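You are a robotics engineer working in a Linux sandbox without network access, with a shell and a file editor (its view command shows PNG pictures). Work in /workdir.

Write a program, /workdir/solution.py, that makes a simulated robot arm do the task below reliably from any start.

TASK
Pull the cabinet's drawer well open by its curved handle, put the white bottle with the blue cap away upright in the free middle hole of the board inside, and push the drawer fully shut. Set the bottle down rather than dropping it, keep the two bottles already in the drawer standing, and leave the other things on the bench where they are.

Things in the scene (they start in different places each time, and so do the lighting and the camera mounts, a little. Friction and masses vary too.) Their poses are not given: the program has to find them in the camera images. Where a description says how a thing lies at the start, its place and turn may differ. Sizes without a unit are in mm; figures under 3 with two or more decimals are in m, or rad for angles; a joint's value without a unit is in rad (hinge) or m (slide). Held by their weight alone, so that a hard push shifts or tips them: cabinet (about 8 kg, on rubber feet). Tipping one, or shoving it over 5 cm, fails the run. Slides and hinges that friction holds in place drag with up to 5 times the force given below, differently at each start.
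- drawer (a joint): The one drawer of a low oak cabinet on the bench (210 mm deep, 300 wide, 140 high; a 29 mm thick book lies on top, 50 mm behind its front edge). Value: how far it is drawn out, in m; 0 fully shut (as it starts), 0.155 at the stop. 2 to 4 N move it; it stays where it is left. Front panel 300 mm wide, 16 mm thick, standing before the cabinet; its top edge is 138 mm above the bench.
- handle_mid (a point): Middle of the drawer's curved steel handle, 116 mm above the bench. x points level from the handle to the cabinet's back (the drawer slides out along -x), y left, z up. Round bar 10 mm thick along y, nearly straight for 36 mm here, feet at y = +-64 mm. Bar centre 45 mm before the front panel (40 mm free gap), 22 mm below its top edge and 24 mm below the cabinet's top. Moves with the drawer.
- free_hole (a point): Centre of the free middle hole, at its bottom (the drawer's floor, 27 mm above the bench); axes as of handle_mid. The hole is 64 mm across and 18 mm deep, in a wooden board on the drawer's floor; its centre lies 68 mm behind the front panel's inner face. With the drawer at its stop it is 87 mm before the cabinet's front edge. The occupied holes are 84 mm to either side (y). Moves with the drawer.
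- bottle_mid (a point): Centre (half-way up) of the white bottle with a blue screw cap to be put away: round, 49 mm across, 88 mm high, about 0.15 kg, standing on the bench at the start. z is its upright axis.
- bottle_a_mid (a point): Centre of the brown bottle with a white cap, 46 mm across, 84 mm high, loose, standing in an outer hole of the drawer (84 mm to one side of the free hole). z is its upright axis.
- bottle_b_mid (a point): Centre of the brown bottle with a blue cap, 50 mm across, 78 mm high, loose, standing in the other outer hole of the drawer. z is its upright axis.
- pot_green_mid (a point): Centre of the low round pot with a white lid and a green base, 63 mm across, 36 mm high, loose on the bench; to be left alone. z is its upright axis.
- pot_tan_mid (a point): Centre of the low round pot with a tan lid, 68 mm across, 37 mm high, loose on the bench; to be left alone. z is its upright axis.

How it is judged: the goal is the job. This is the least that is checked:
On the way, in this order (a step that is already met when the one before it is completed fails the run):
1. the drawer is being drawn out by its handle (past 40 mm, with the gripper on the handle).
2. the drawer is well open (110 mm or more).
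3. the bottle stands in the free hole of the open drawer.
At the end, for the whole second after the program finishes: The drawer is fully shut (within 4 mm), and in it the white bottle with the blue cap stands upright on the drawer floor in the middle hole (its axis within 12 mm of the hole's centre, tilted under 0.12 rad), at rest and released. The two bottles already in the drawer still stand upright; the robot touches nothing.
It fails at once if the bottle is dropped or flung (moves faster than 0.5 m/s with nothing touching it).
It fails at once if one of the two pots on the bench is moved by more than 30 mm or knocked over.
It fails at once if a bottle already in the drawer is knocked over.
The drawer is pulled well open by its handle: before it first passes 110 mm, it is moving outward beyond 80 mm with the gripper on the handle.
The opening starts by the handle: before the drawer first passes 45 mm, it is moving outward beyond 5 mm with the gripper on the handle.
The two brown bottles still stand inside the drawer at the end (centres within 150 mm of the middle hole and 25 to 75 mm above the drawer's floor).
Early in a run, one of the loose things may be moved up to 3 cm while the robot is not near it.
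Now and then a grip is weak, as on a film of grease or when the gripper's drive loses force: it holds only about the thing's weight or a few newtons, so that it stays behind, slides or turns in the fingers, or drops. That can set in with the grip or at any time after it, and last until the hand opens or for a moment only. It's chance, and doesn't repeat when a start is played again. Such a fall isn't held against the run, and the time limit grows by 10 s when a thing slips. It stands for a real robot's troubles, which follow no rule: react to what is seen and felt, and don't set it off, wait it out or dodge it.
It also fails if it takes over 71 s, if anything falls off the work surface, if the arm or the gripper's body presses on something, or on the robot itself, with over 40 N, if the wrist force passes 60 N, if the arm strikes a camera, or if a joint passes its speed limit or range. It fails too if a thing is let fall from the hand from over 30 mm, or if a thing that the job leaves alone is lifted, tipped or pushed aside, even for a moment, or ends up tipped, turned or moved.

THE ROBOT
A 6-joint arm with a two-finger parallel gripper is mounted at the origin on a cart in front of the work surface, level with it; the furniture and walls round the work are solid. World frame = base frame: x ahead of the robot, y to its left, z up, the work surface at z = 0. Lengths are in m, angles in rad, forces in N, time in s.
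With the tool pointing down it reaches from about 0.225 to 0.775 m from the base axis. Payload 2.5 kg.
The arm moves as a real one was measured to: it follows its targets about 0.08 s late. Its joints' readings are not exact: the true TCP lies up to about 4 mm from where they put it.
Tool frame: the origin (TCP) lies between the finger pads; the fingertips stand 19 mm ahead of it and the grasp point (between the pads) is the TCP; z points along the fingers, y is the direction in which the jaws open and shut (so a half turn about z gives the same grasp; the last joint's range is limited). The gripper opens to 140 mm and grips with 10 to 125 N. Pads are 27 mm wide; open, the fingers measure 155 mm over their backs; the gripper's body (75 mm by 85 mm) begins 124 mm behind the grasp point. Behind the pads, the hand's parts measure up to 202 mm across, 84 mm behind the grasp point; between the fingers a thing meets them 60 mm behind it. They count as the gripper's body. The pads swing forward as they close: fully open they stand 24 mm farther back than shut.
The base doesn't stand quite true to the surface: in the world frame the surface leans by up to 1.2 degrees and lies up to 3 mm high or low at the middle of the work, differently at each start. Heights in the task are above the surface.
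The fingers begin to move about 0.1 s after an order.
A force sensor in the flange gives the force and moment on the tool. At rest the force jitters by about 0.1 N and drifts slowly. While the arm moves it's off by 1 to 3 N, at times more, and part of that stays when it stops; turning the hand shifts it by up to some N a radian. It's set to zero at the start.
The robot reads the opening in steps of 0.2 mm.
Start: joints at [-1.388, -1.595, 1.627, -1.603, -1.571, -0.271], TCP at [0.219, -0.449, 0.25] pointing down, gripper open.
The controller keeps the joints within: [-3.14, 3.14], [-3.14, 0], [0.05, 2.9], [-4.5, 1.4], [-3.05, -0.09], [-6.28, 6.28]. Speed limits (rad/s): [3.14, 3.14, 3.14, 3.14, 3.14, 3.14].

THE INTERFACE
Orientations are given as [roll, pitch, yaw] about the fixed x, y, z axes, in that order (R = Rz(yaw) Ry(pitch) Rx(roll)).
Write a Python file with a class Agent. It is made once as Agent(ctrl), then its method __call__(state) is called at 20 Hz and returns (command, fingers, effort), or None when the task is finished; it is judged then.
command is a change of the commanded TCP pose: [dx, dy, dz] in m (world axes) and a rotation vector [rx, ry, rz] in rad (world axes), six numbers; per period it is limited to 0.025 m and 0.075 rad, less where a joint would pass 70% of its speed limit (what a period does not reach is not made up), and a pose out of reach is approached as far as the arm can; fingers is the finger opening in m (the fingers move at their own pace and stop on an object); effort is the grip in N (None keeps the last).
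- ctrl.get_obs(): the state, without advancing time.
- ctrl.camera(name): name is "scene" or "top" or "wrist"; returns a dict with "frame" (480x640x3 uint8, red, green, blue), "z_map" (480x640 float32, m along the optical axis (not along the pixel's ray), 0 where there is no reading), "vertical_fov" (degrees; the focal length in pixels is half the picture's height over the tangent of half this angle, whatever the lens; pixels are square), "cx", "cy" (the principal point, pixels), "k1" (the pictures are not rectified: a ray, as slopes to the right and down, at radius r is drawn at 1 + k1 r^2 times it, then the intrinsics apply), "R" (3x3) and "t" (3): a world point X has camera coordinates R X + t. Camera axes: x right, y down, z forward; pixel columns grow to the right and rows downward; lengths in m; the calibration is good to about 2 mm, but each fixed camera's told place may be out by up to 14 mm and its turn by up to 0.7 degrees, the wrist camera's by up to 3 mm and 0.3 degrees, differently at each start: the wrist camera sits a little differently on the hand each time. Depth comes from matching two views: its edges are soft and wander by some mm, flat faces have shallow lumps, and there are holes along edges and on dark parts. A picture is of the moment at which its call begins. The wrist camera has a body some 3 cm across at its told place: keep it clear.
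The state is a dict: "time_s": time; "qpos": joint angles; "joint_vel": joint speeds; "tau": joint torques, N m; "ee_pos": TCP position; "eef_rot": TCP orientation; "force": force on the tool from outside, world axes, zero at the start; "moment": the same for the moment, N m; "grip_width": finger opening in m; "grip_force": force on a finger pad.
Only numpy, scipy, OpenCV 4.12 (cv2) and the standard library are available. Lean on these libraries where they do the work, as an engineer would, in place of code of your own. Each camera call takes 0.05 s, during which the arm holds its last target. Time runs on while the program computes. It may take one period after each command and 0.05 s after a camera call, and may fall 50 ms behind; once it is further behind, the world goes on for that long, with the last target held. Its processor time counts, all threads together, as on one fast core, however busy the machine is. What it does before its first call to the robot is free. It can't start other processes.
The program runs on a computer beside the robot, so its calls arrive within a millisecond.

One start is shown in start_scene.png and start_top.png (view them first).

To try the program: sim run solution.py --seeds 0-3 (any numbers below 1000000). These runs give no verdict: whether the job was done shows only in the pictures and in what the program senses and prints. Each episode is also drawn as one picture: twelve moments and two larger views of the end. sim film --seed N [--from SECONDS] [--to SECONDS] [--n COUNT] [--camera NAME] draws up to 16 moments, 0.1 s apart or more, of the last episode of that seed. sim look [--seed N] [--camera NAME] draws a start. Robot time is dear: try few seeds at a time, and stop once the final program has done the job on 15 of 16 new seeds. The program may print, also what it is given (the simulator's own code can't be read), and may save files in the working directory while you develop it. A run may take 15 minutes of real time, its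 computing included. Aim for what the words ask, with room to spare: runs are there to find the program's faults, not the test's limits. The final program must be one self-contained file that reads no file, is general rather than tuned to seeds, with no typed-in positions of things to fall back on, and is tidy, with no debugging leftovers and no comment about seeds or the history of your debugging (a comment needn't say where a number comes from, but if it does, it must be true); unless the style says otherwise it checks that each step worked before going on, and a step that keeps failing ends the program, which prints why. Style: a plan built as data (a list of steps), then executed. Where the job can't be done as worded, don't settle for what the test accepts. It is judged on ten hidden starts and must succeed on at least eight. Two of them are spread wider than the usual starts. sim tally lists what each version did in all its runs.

View /workdir/start_scene.png

View /workdir/start_top.png

```bash
cd /workdir; ls -la; sim --help; nproc; python3 -c "import matplotlib; print(1)"; python3 --version
```

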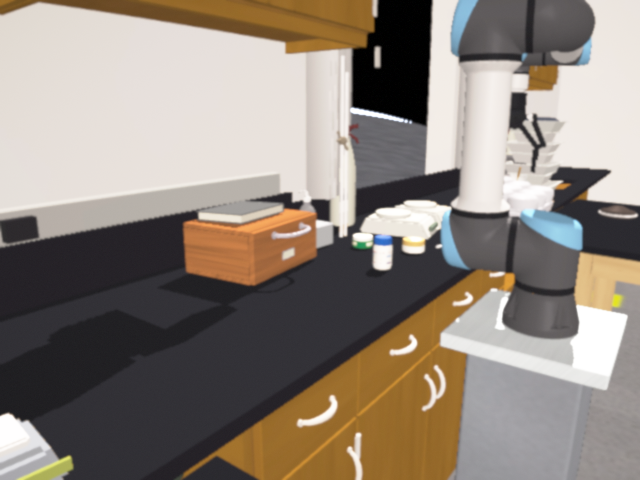

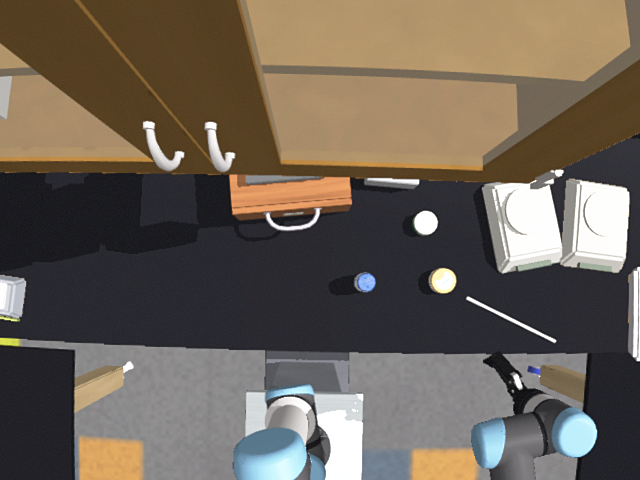

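```text
total 744
drwxr-xr-x  3 agent agent   4096 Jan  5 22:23 .
drwxr-xr-x 23 root  root    4096 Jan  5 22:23 ..
drwxr-xr-x  2 agent agent   4096 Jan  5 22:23 pics
-rw-r--r--  1 agent agent 321001 Jan  1  1970 start_scene.png
-rw-r--r--  1 agent agent 422068 Jan  1  1970 start_top.png
usage: sim [-h] {run,look,film,tally} ...

positional arguments:
  {run,look,film,tally}

options:
  -h, --help            show this help message and exit
4
Python 3.13.15
Traceback (most recent call last):
  File "<string>", line 1, in <module>
    import matplotlib; print(1)
    ^^^^^^^^^^^^^^^^^
ModuleNotFoundError: No module named 'matplotlib'
```

```bash
cd /workdir; sim run --help; sim look --help; sim film --help; for s in 1 2 3 4 5 6; do sim look --seed $s --camera top; done; sim look --seed 1 --camera wrist; ls pics
```

```text
usage: sim run [-h] [--seeds SEEDS] [--film] program

positional arguments:
  program

options:
  -h, --help     show this help message and exit
  --seeds SEEDS
  --film
usage: sim look [-h] [--seed SEED] [--camera CAMERA]

options:
  -h, --help       show this help message and exit
  --seed SEED
  --camera CAMERA
usage: sim film [-h] [--seed SEED] [--from START] [--to STOP] [--n N]
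                [--camera CAMERA]

options:
  -h, --help       show this help message and exit
  --seed SEED
  --from START
  --to STOP
  --n N
  --camera CAMERA
picture: /workdir/pics/look_1.png
picture: /workdir/pics/look_2.png
picture: /workdir/pics/look_3.png
picture: /workdir/pics/look_4.png
picture: /workdir/pics/look_5.png
picture: /workdir/pics/look_6.png
picture: /workdir/pics/look_7.png
look_1.png
look_2.png
look_3.png
look_4.png
look_5.png
look_6.png
look_7.png
```

```bash
cd /workdir; cat > mont.py <<'E'
import cv2,sys,numpy as np
def mont(ims,out,c=3):
    h=max(i.shape[0] for i in ims);w=max(i.shape[1] for i in ims)
    r=(len(ims)+c-1)//c
    M=np.zeros((r*h,c*w,3),np.uint8)
    for k,i in enumerate(ims): M[k//c*h:k//c*h+i.shape[0],k%c*w:k%c*w+i.shape[1]]=i
    cv2.imwrite(out,M)
if __name__=="__main__": mont([cv2.imread(f) for f in sys.argv[2:]],sys.argv[1])
E
python3 mont.py m.png pics/look_?.png
```

View /workdir/m.png

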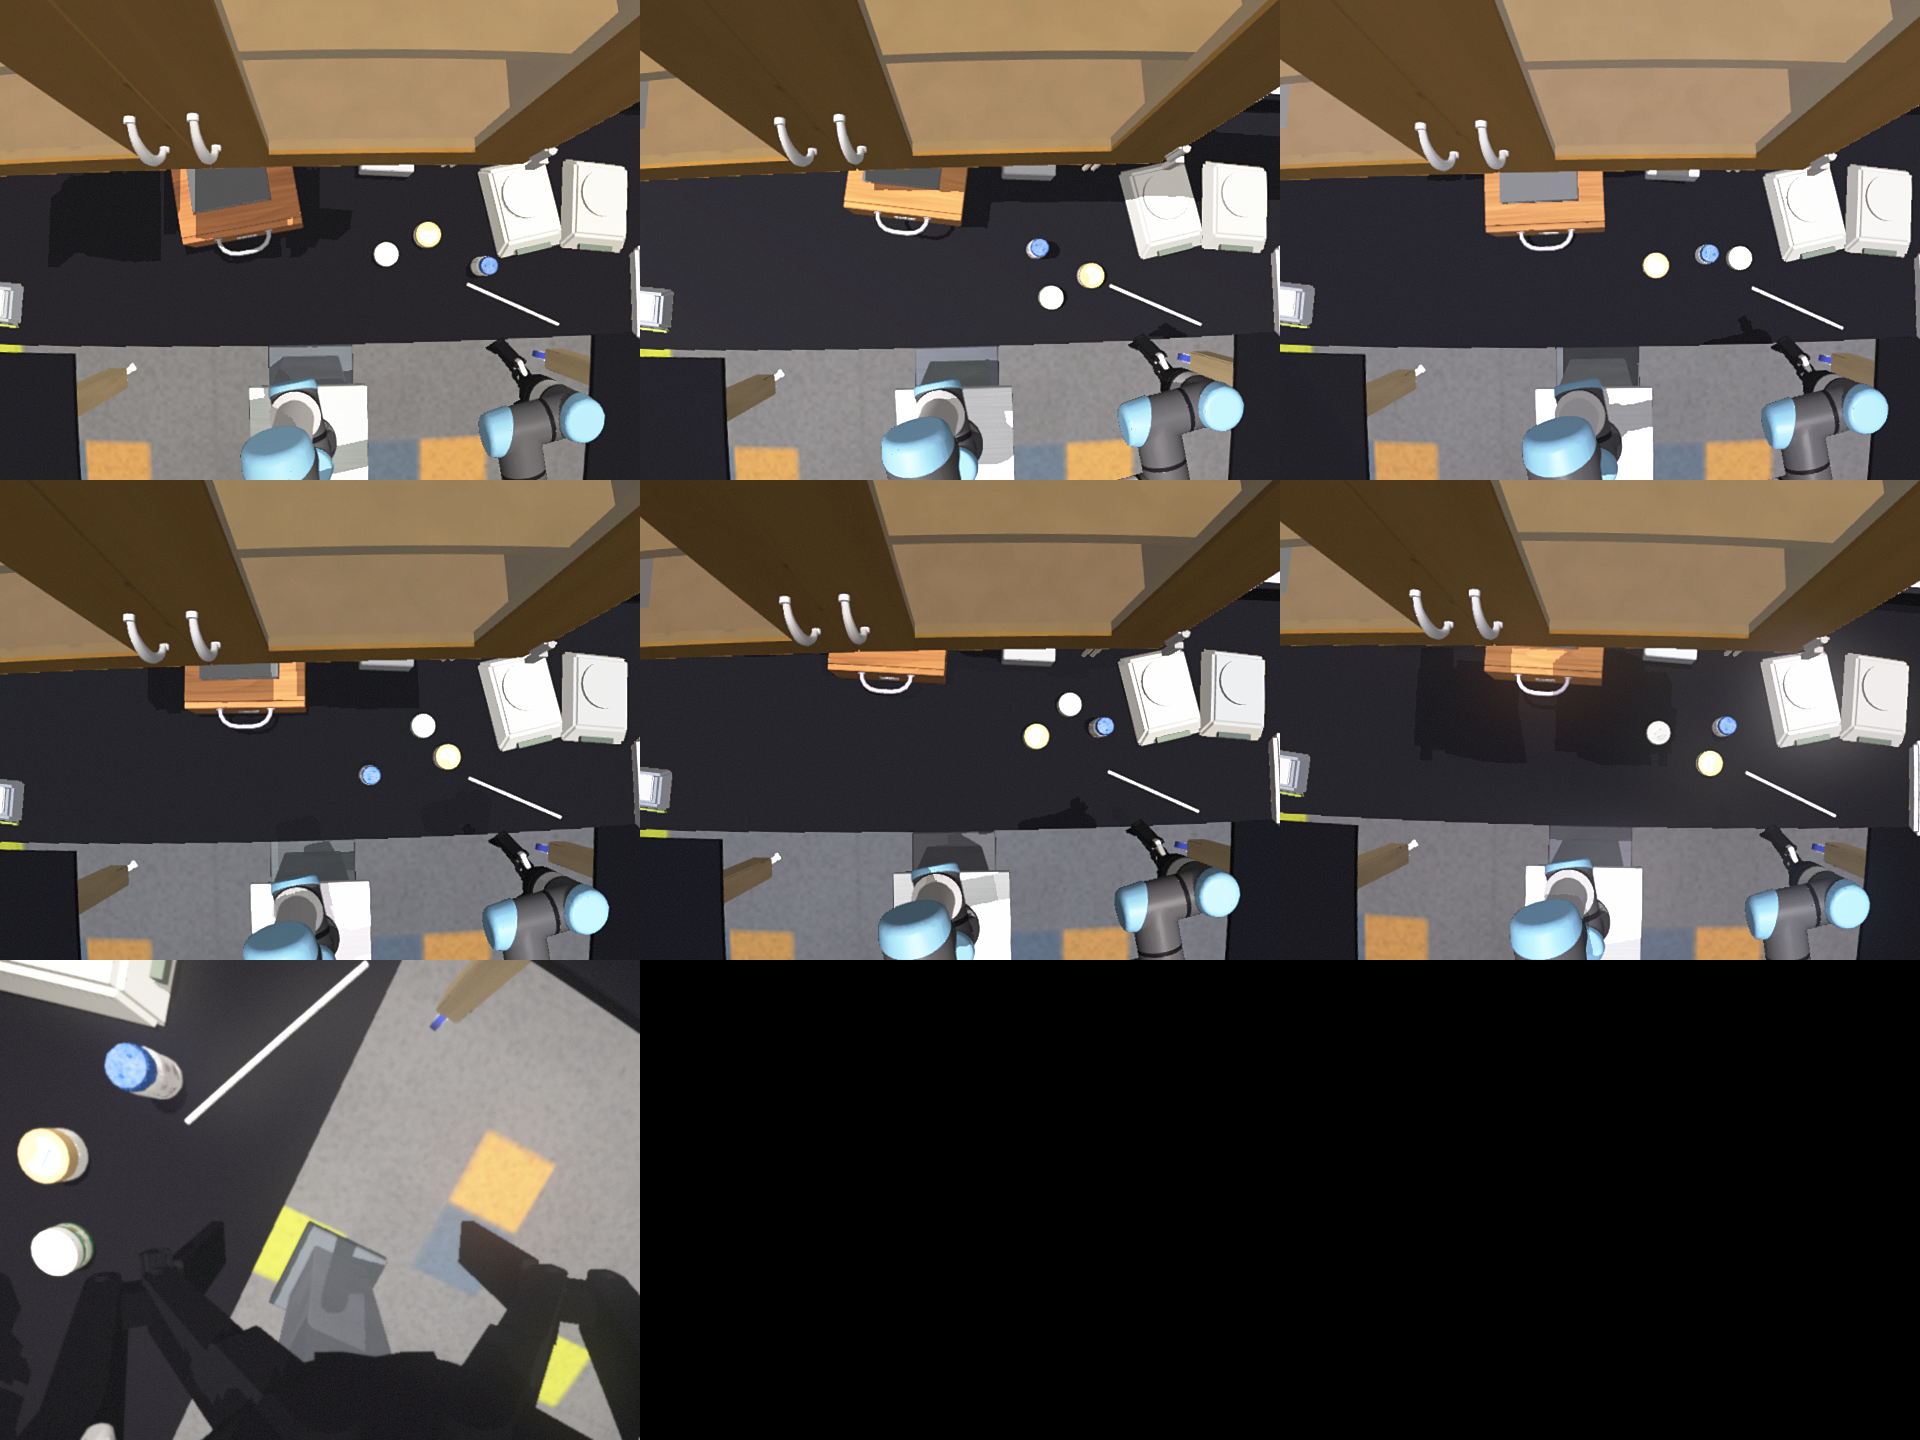

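```bash
cd /workdir; mkdir -p d; cat > dump.py <<'E'
import numpy as np,pickle,glob
class Agent:
    def __init__(s,c): s.c=c
    def __call__(s,st):
        d={n:s.c.camera(n) for n in('scene','top','wrist')}; d['st']=st
        pickle.dump(d,open('d/s_%d.pk'%(abs(d['top']['t'][0])*1e6),'wb'))
        np.set_printoptions(precision=4,suppress=True)
        print(st)
        for n in('scene','top','wrist'):
            c=d[n];print(n,{k:v for k,v in c.items() if k not in('frame','z_map')},-np.array(c['R']).T@c['t'])
E
sim run dump.py --seeds 1,5; ls d
```

```text
seed 1: ran (1.45 s)
  peaks (forces smoothed over 0.04 s; joint_speed as a share of its limit): {'wrist_N': 0.04, 'joint_speed': 0.0}
  printed:
    {'time_s': 0.0, 'qpos': array([-1.3883, -1.5945,  1.6272, -1.6035, -1.5708, -0.2713]), 'joint_vel': array([-0.0005,  0.0006, -0.002 , -0.    ,  0.0023,  0.0016]), 'tau': array([  0.4042, -22.5632, -23.6804,  -2.695 ,   0.0932,   0.0494]), 'ee_pos': array([ 0.2192, -0.4494,  0.2502]), 'eef_rot': array([ 3.1416, -0.    , -1.117 ]), 'force': array([0., 0., 0.]), 'moment': array([0.0078, 0.0052, 0.0029]), 'grip_force': 0.0, 'grip_width': 0.14007}
    scene {'vertical_fov': 51.42644021348024, 'cx': 320.1250783485782, 'cy': 238.48279936326517, 'k1': -0.07256403000585972, 'R': array([[-0.81  , -0.5863,  0.0067],
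           [-0.1535,  0.201 , -0.9675],
           [ 0.5659, -0.7848, -0.2528]]), 't': array([0.4631, 0.1749, 0.9949])} [-0.1611  1.0172  0.4176]
    top {'vertical_fov': 49.42203086702896, 'cx': 319.1477206305198, 'cy': 240.74742806858393, 'k1': -0.14590848412396512, 'R': array([[-0.019 , -0.9998,  0.0016],
           [-0.9988,  0.0189, -0.0444],
           [ 0.0444, -0.0024, -0.999 ]]), 't': array([-0.0108,  0.5328,  1.3849])} [ 0.4706 -0.0175  1.4072]
    wrist {'vertical_fov': 68.71927852322118, 'cx': 318.23743657438285, 'cy': 238.35866636511608, 'k1': -0.0373437239817595, 'R': array([[-0.899 , -0.438 , -0.0003],
           [-0.4296,  0.8815,  0.1961],
           [-0.0857,  0.1764, -0.9806]]), 't': array([0.0171, 0.4665, 0.5572])} [ 0.2635 -0.5021  0.4549]
seed 5: ran (1.45 s)
  peaks (forces smoothed over 0.04 s; joint_speed as a share of its limit): {'wrist_N': 0.02, 'joint_speed': 0.0}
  printed:
    {'time_s': 0.0, 'qpos': array([-1.3883, -1.5945,  1.6272, -1.6035, -1.5708, -0.2713]), 'joint_vel': array([ 0.0005,  0.0024, -0.0014, -0.0019,  0.0003,  0.    ]), 'tau': array([ -0.2932, -22.1001, -23.8123,  -2.6874,  -0.0588,   0.0247]), 'ee_pos': array([ 0.2192, -0.4494,  0.2502]), 'eef_rot': array([ 3.1416, -0.    , -1.117 ]), 'force': array([0., 0., 0.]), 'moment': array([-0.0091, -0.0032, -0.0008]), 'grip_force': 0.0, 'grip_width': 0.14007}
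    scene {'vertical_fov': 51.42644021348024, 'cx': 320.1250783485782, 'cy': 238.48279936326517, 'k1': -0.07256403000585972, 'R': array([[-0.8076, -0.5894, -0.0178],
           [-0.121 ,  0.1951, -0.9733],
           [ 0.5771, -0.7839, -0.2289]]), 't': array([0.467 , 0.1953, 1.0006])} [-0.1767  1.0215  0.4274]
    top {'vertical_fov': 49.42203086702896, 'cx': 319.1477206305198, 'cy': 240.74742806858393, 'k1': -0.14590848412396512, 'R': array([[-0.0252, -0.9996, -0.015 ],
           [-0.9952,  0.0265, -0.0938],
           [ 0.0942,  0.0126, -0.9955]]), 't': array([-0.0156,  0.562 ,  1.384 ])} [ 0.4286 -0.0479  1.4303]
    wrist {'vertical_fov': 68.71927852322118, 'cx': 318.23743657438285, 'cy': 238.35866636511608, 'k1': -0.0373437239817595, 'R': array([[-0.899 , -0.438 , -0.0003],
           [-0.4296,  0.8815,  0.1961],
           [-0.0857,  0.1764, -0.9806]]), 't': array([0.0171, 0.4665, 0.5572])} [ 0.2635 -0.5021  0.4549]
2 run
s_10837.pk
s_15550.pk
```

```bash
cd /workdir; cat > u.py <<'E'
import numpy as np,cv2,pickle
from mont import mont
from scipy.spatial.transform import Rotation as Ro
np.set_printoptions(precision=4,suppress=True,linewidth=160)
def cloud(c):
    f=240/np.tan(np.radians(c['vertical_fov'])/2)
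    u,v=np.meshgrid(np.arange(640.),np.arange(480.))
    K=np.array([[f,0,c['cx']],[0,f,c['cy']],[0,0,1]])
    r=cv2.undistortPoints(np.stack([u,v],-1).reshape(-1,1,2),K,np.array([c['k1'],0,0,0])).reshape(480,640,2)
    z=c['z_map'];P=np.dstack([r*z[...,None],z])
    return (P-c['t'])@c['R'],z>0
def col(a,lo,hi,ok):
    i=cv2.applyColorMap(np.uint8(np.clip((a-lo)/(hi-lo),0,1)*255),cv2.COLORMAP_TURBO);i[~ok]=0;return i
E
cat > a.py <<'E'
from u import *
d=pickle.load(open('d/s_10837.pk','rb'))
ims=[]
for n in('scene','top','wrist'):
    P,ok=cloud(d[n]);ims+=[d[n]['frame'][...,::-1],col(P[...,2],-.02,.2,ok),col(P[...,0],.2,1.2,ok)]
    if n=='scene':
        for u,v in[(300,20),(350,30),(200,20),(100,5),(320,45),(200,100),(345,150),(320,100)]:print(n,u,v,P[v,u])
    if n=='top':
        for u,v in[(300,160),(300,150),(200,160),(150,160),(210,158),(195,120),(100,100),(400,100),(520,210),(300,330),(300,260),(100,300),(500,270),(240,252),(540,158),(510,302),(385,168)]:print(n,u,v,P[v,u])
mont(ims,'m.png')
st=d['st'];R=Ro.from_euler('xyz',st['eef_rot']).as_matrix();c=d['wrist']
print(R.T@(-c['R'].T@c['t']-st['ee_pos']),R.T@c['R'].T)
E
python3 a.py
```

View /workdir/m.png

```text
scene 300 20 [ 0.6513 -0.0177  0.6334]
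scene 350 30 [ 0.6488 -0.2436  0.6373]
scene 200 20 [0.865  0.1178 0.6365]
scene 100 5 [0.878  0.3849 0.6362]
scene 320 45 [ 0.8153 -0.3289  0.6156]
scene 200 100 [0.954  0.0512 0.4413]
scene 345 150 [ 0.7546 -0.3909  0.2846]
scene 320 100 [ 0.8631 -0.3968  0.4471]
top 300 160 [0.6127 0.0048 0.7033]
top 300 150 [0.6209 0.0038 0.7288]
top 200 160 [0.6152 0.1416 0.7075]
top 150 160 [0.5878 0.1656 0.8486]
top 210 158 [0.5883 0.0988 0.8468]
top 195 120 [0.6134 0.1007 0.9101]
top 100 100 [0.6222 0.178  0.9579]
top 400 100 [ 0.6267 -0.0993  0.9181]
top 520 210 [ 0.6023 -0.557   0.0569]
top 300 330 [ 0.2933  0.0352 -0.0017]
top 300 260 [ 0.4821  0.0318 -0.0046]
top 100 300 [0.3808 0.5857 0.0058]
top 500 270 [ 0.4429 -0.522  -0.0167]
top 240 252 [0.504  0.1787 0.1006]
top 540 158 [ 0.6106 -0.328   0.7125]
top 510 302 [ 0.3538 -0.5459 -0.0091]
top 385 168 [ 0.7167 -0.196   0.0649]
[ 0.0667 -0.0167 -0.2047] [[-0.0004 -0.9806 -0.1961]
 [ 1.     -0.0003 -0.0003]
 [ 0.0003 -0.1961  0.9806]]
```

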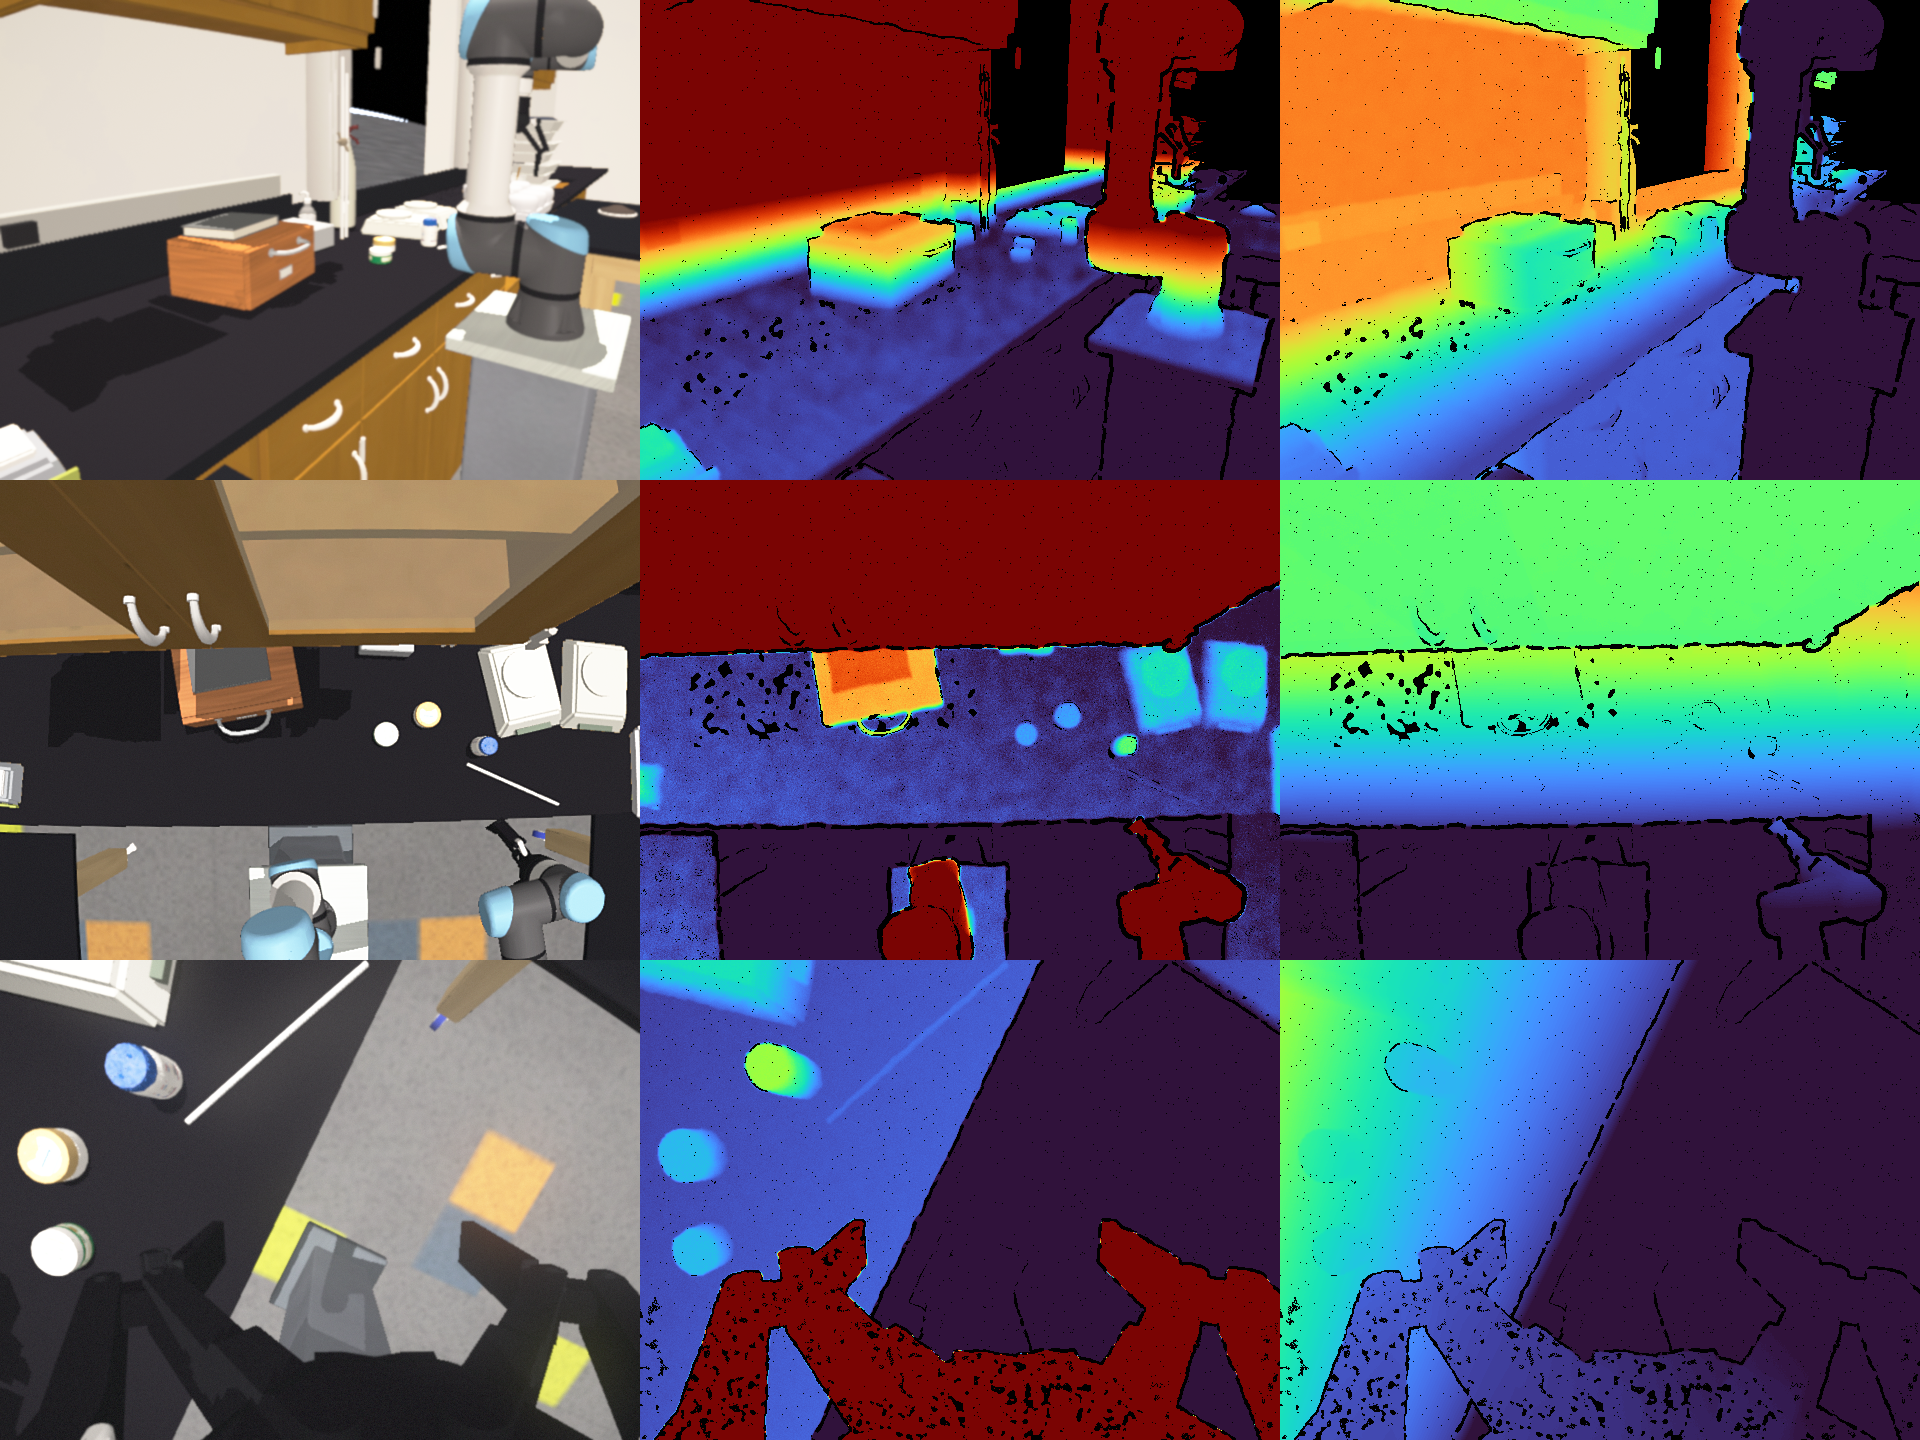

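```bash
cd /workdir; cat > ex.py <<'E'
import numpy as np,pickle
from scipy.spatial.transform import Rotation as Ro
def down(yaw,tilt=0): return Ro.from_euler('z',yaw)*Ro.from_euler('y',-tilt)*Ro.from_euler('x',np.pi)
class Agent:
    def __init__(s,c):
        s.c=c;s.g=s.run()
    def __call__(s,st):
        s.st=st;return next(s.g,None)
    def mv(s,p,R,T,w):
        p0,R0=s.p,s.R;rv=(R*R0.inv()).as_rotvec();n=int(T*20);a=0
        for i in range(1,n+1):
            u=i/n;u=u*u*(3-2*u)
            yield np.r_[(p-p0),rv]*(u-a),w,30
            a=u
        s.p,s.R=np.array(p),R
        for i in range(10):
            yield np.zeros(6),w,30
            if i in(0,2,4,6,9):print(i,(s.st['ee_pos']-s.p).round(4),s.st['force'].round(1),s.st['grip_width'])
    def run(s):
        s.p=s.st['ee_pos'];s.R=Ro.from_euler('xyz',s.st['eef_rot']);L=[]
        for p,R,T,w in[((.37,-.48,.13),down(0,.6),1.6,.14),((.45,-.48,.15),down(0),1.2,.08),((.38,.15,.22),down(.15,.5),2.5,.14),((.38,.15,.22),down(.15,.5),.5,.04),((.35,.4,.2),down(-1.0),1.5,.05)]:
            yield from s.mv(np.array(p),R,T,w);L.append(s.c.camera('wrist'))
        L.append(s.c.camera('scene'))
        pickle.dump(L,open('d/ex.pk','wb'))
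E
sim run ex.py --seeds 1; cat > a.py <<'E'
from u import *
L=pickle.load(open('d/ex.pk','rb'))
ims=[]
for c in L[:4]:
    P,ok=cloud(c);ims+=[c['frame'][...,::-1],col(P[...,2],-.02,.2,ok)]
ims+=[L[-1]['frame'][...,::-1]]
mont(ims,'m.png')
E
python3 a.py
```

View /workdir/m.png

```text
seed 1: ran (11.4 s)
  peaks (forces smoothed over 0.04 s; joint_speed as a share of its limit): {'wrist_N': 0.95, 'joint_speed': 0.57}
  printed:
    0 [-0.0005  0.0001  0.0001] [-1.2  6.3  2.1] 0.14007
    2 [-0.0001  0.     -0.0001] [-1.2  5.9  2.5] 0.14007
    4 [-0.  0. -0.] [-1.3  6.   2.6] 0.14007
    6 [ 0.  0. -0.] [-1.2  5.9  2.4] 0.14007
    9 [0. 0. 0.] [-1.2  5.9  3. ] 0.14007
    0 [ 0.      0.0001 -0.0001] [2.5 5.9 0.5] 0.08004
    2 [ 0.0002  0.0001 -0.0001] [ 2.   6.4 -0.1] 0.08004
    4 [ 0.  0. -0.] [ 2.1  6.4 -0.3] 0.08004
    6 [ 0.  0. -0.] [ 2.1  6.2 -0.1] 0.08004
    9 [ 0. -0.  0.] [ 2.2  6.5 -0.1] 0.08004
    0 [-0.     -0.0004 -0.0001] [-0.6  6.8  2. ] 0.14007
    2 [-0.      0.0001 -0.    ] [-0.1  6.3  2. ] 0.14007
    4 [-0.  0. -0.] [-0.2  6.3  2. ] 0.14007
    6 [-0.  0. -0.] [-0.1  6.3  2.1] 0.14007
    9 [ 0.  0. -0.] [-0.3  6.2  2.1] 0.14007
    0 [ 0.  0. -0.] [-0.2  6.3  2.3] 0.04002
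    2 [0. 0. 0.] [-0.   6.2  2.2] 0.04002
    4 [ 0.  0. -0.] [-0.   6.   2.1] 0.04002
    6 [ 0.  0. -0.] [-0.3  6.1  2.5] 0.04002
    9 [ 0.  0. -0.] [-0.1  6.1  2.1] 0.04002
    0 [ 0.0002 -0.0006 -0.    ] [1.2 1.7 0.2] 0.04991
    2 [ 0.0001 -0.     -0.0001] [0.9 0.8 0.3] 0.04991
    4 [ 0.  0. -0.] [0.9 0.8 0.6] 0.04991
    6 [ 0.  0. -0.] [0.5 0.9 0.5] 0.04991
    9 [ 0.  0. -0.] [0.7 0.9 0.3] 0.04991
seed 1 drawn, picture: /workdir/pics/film_3_1.png
1 run
```

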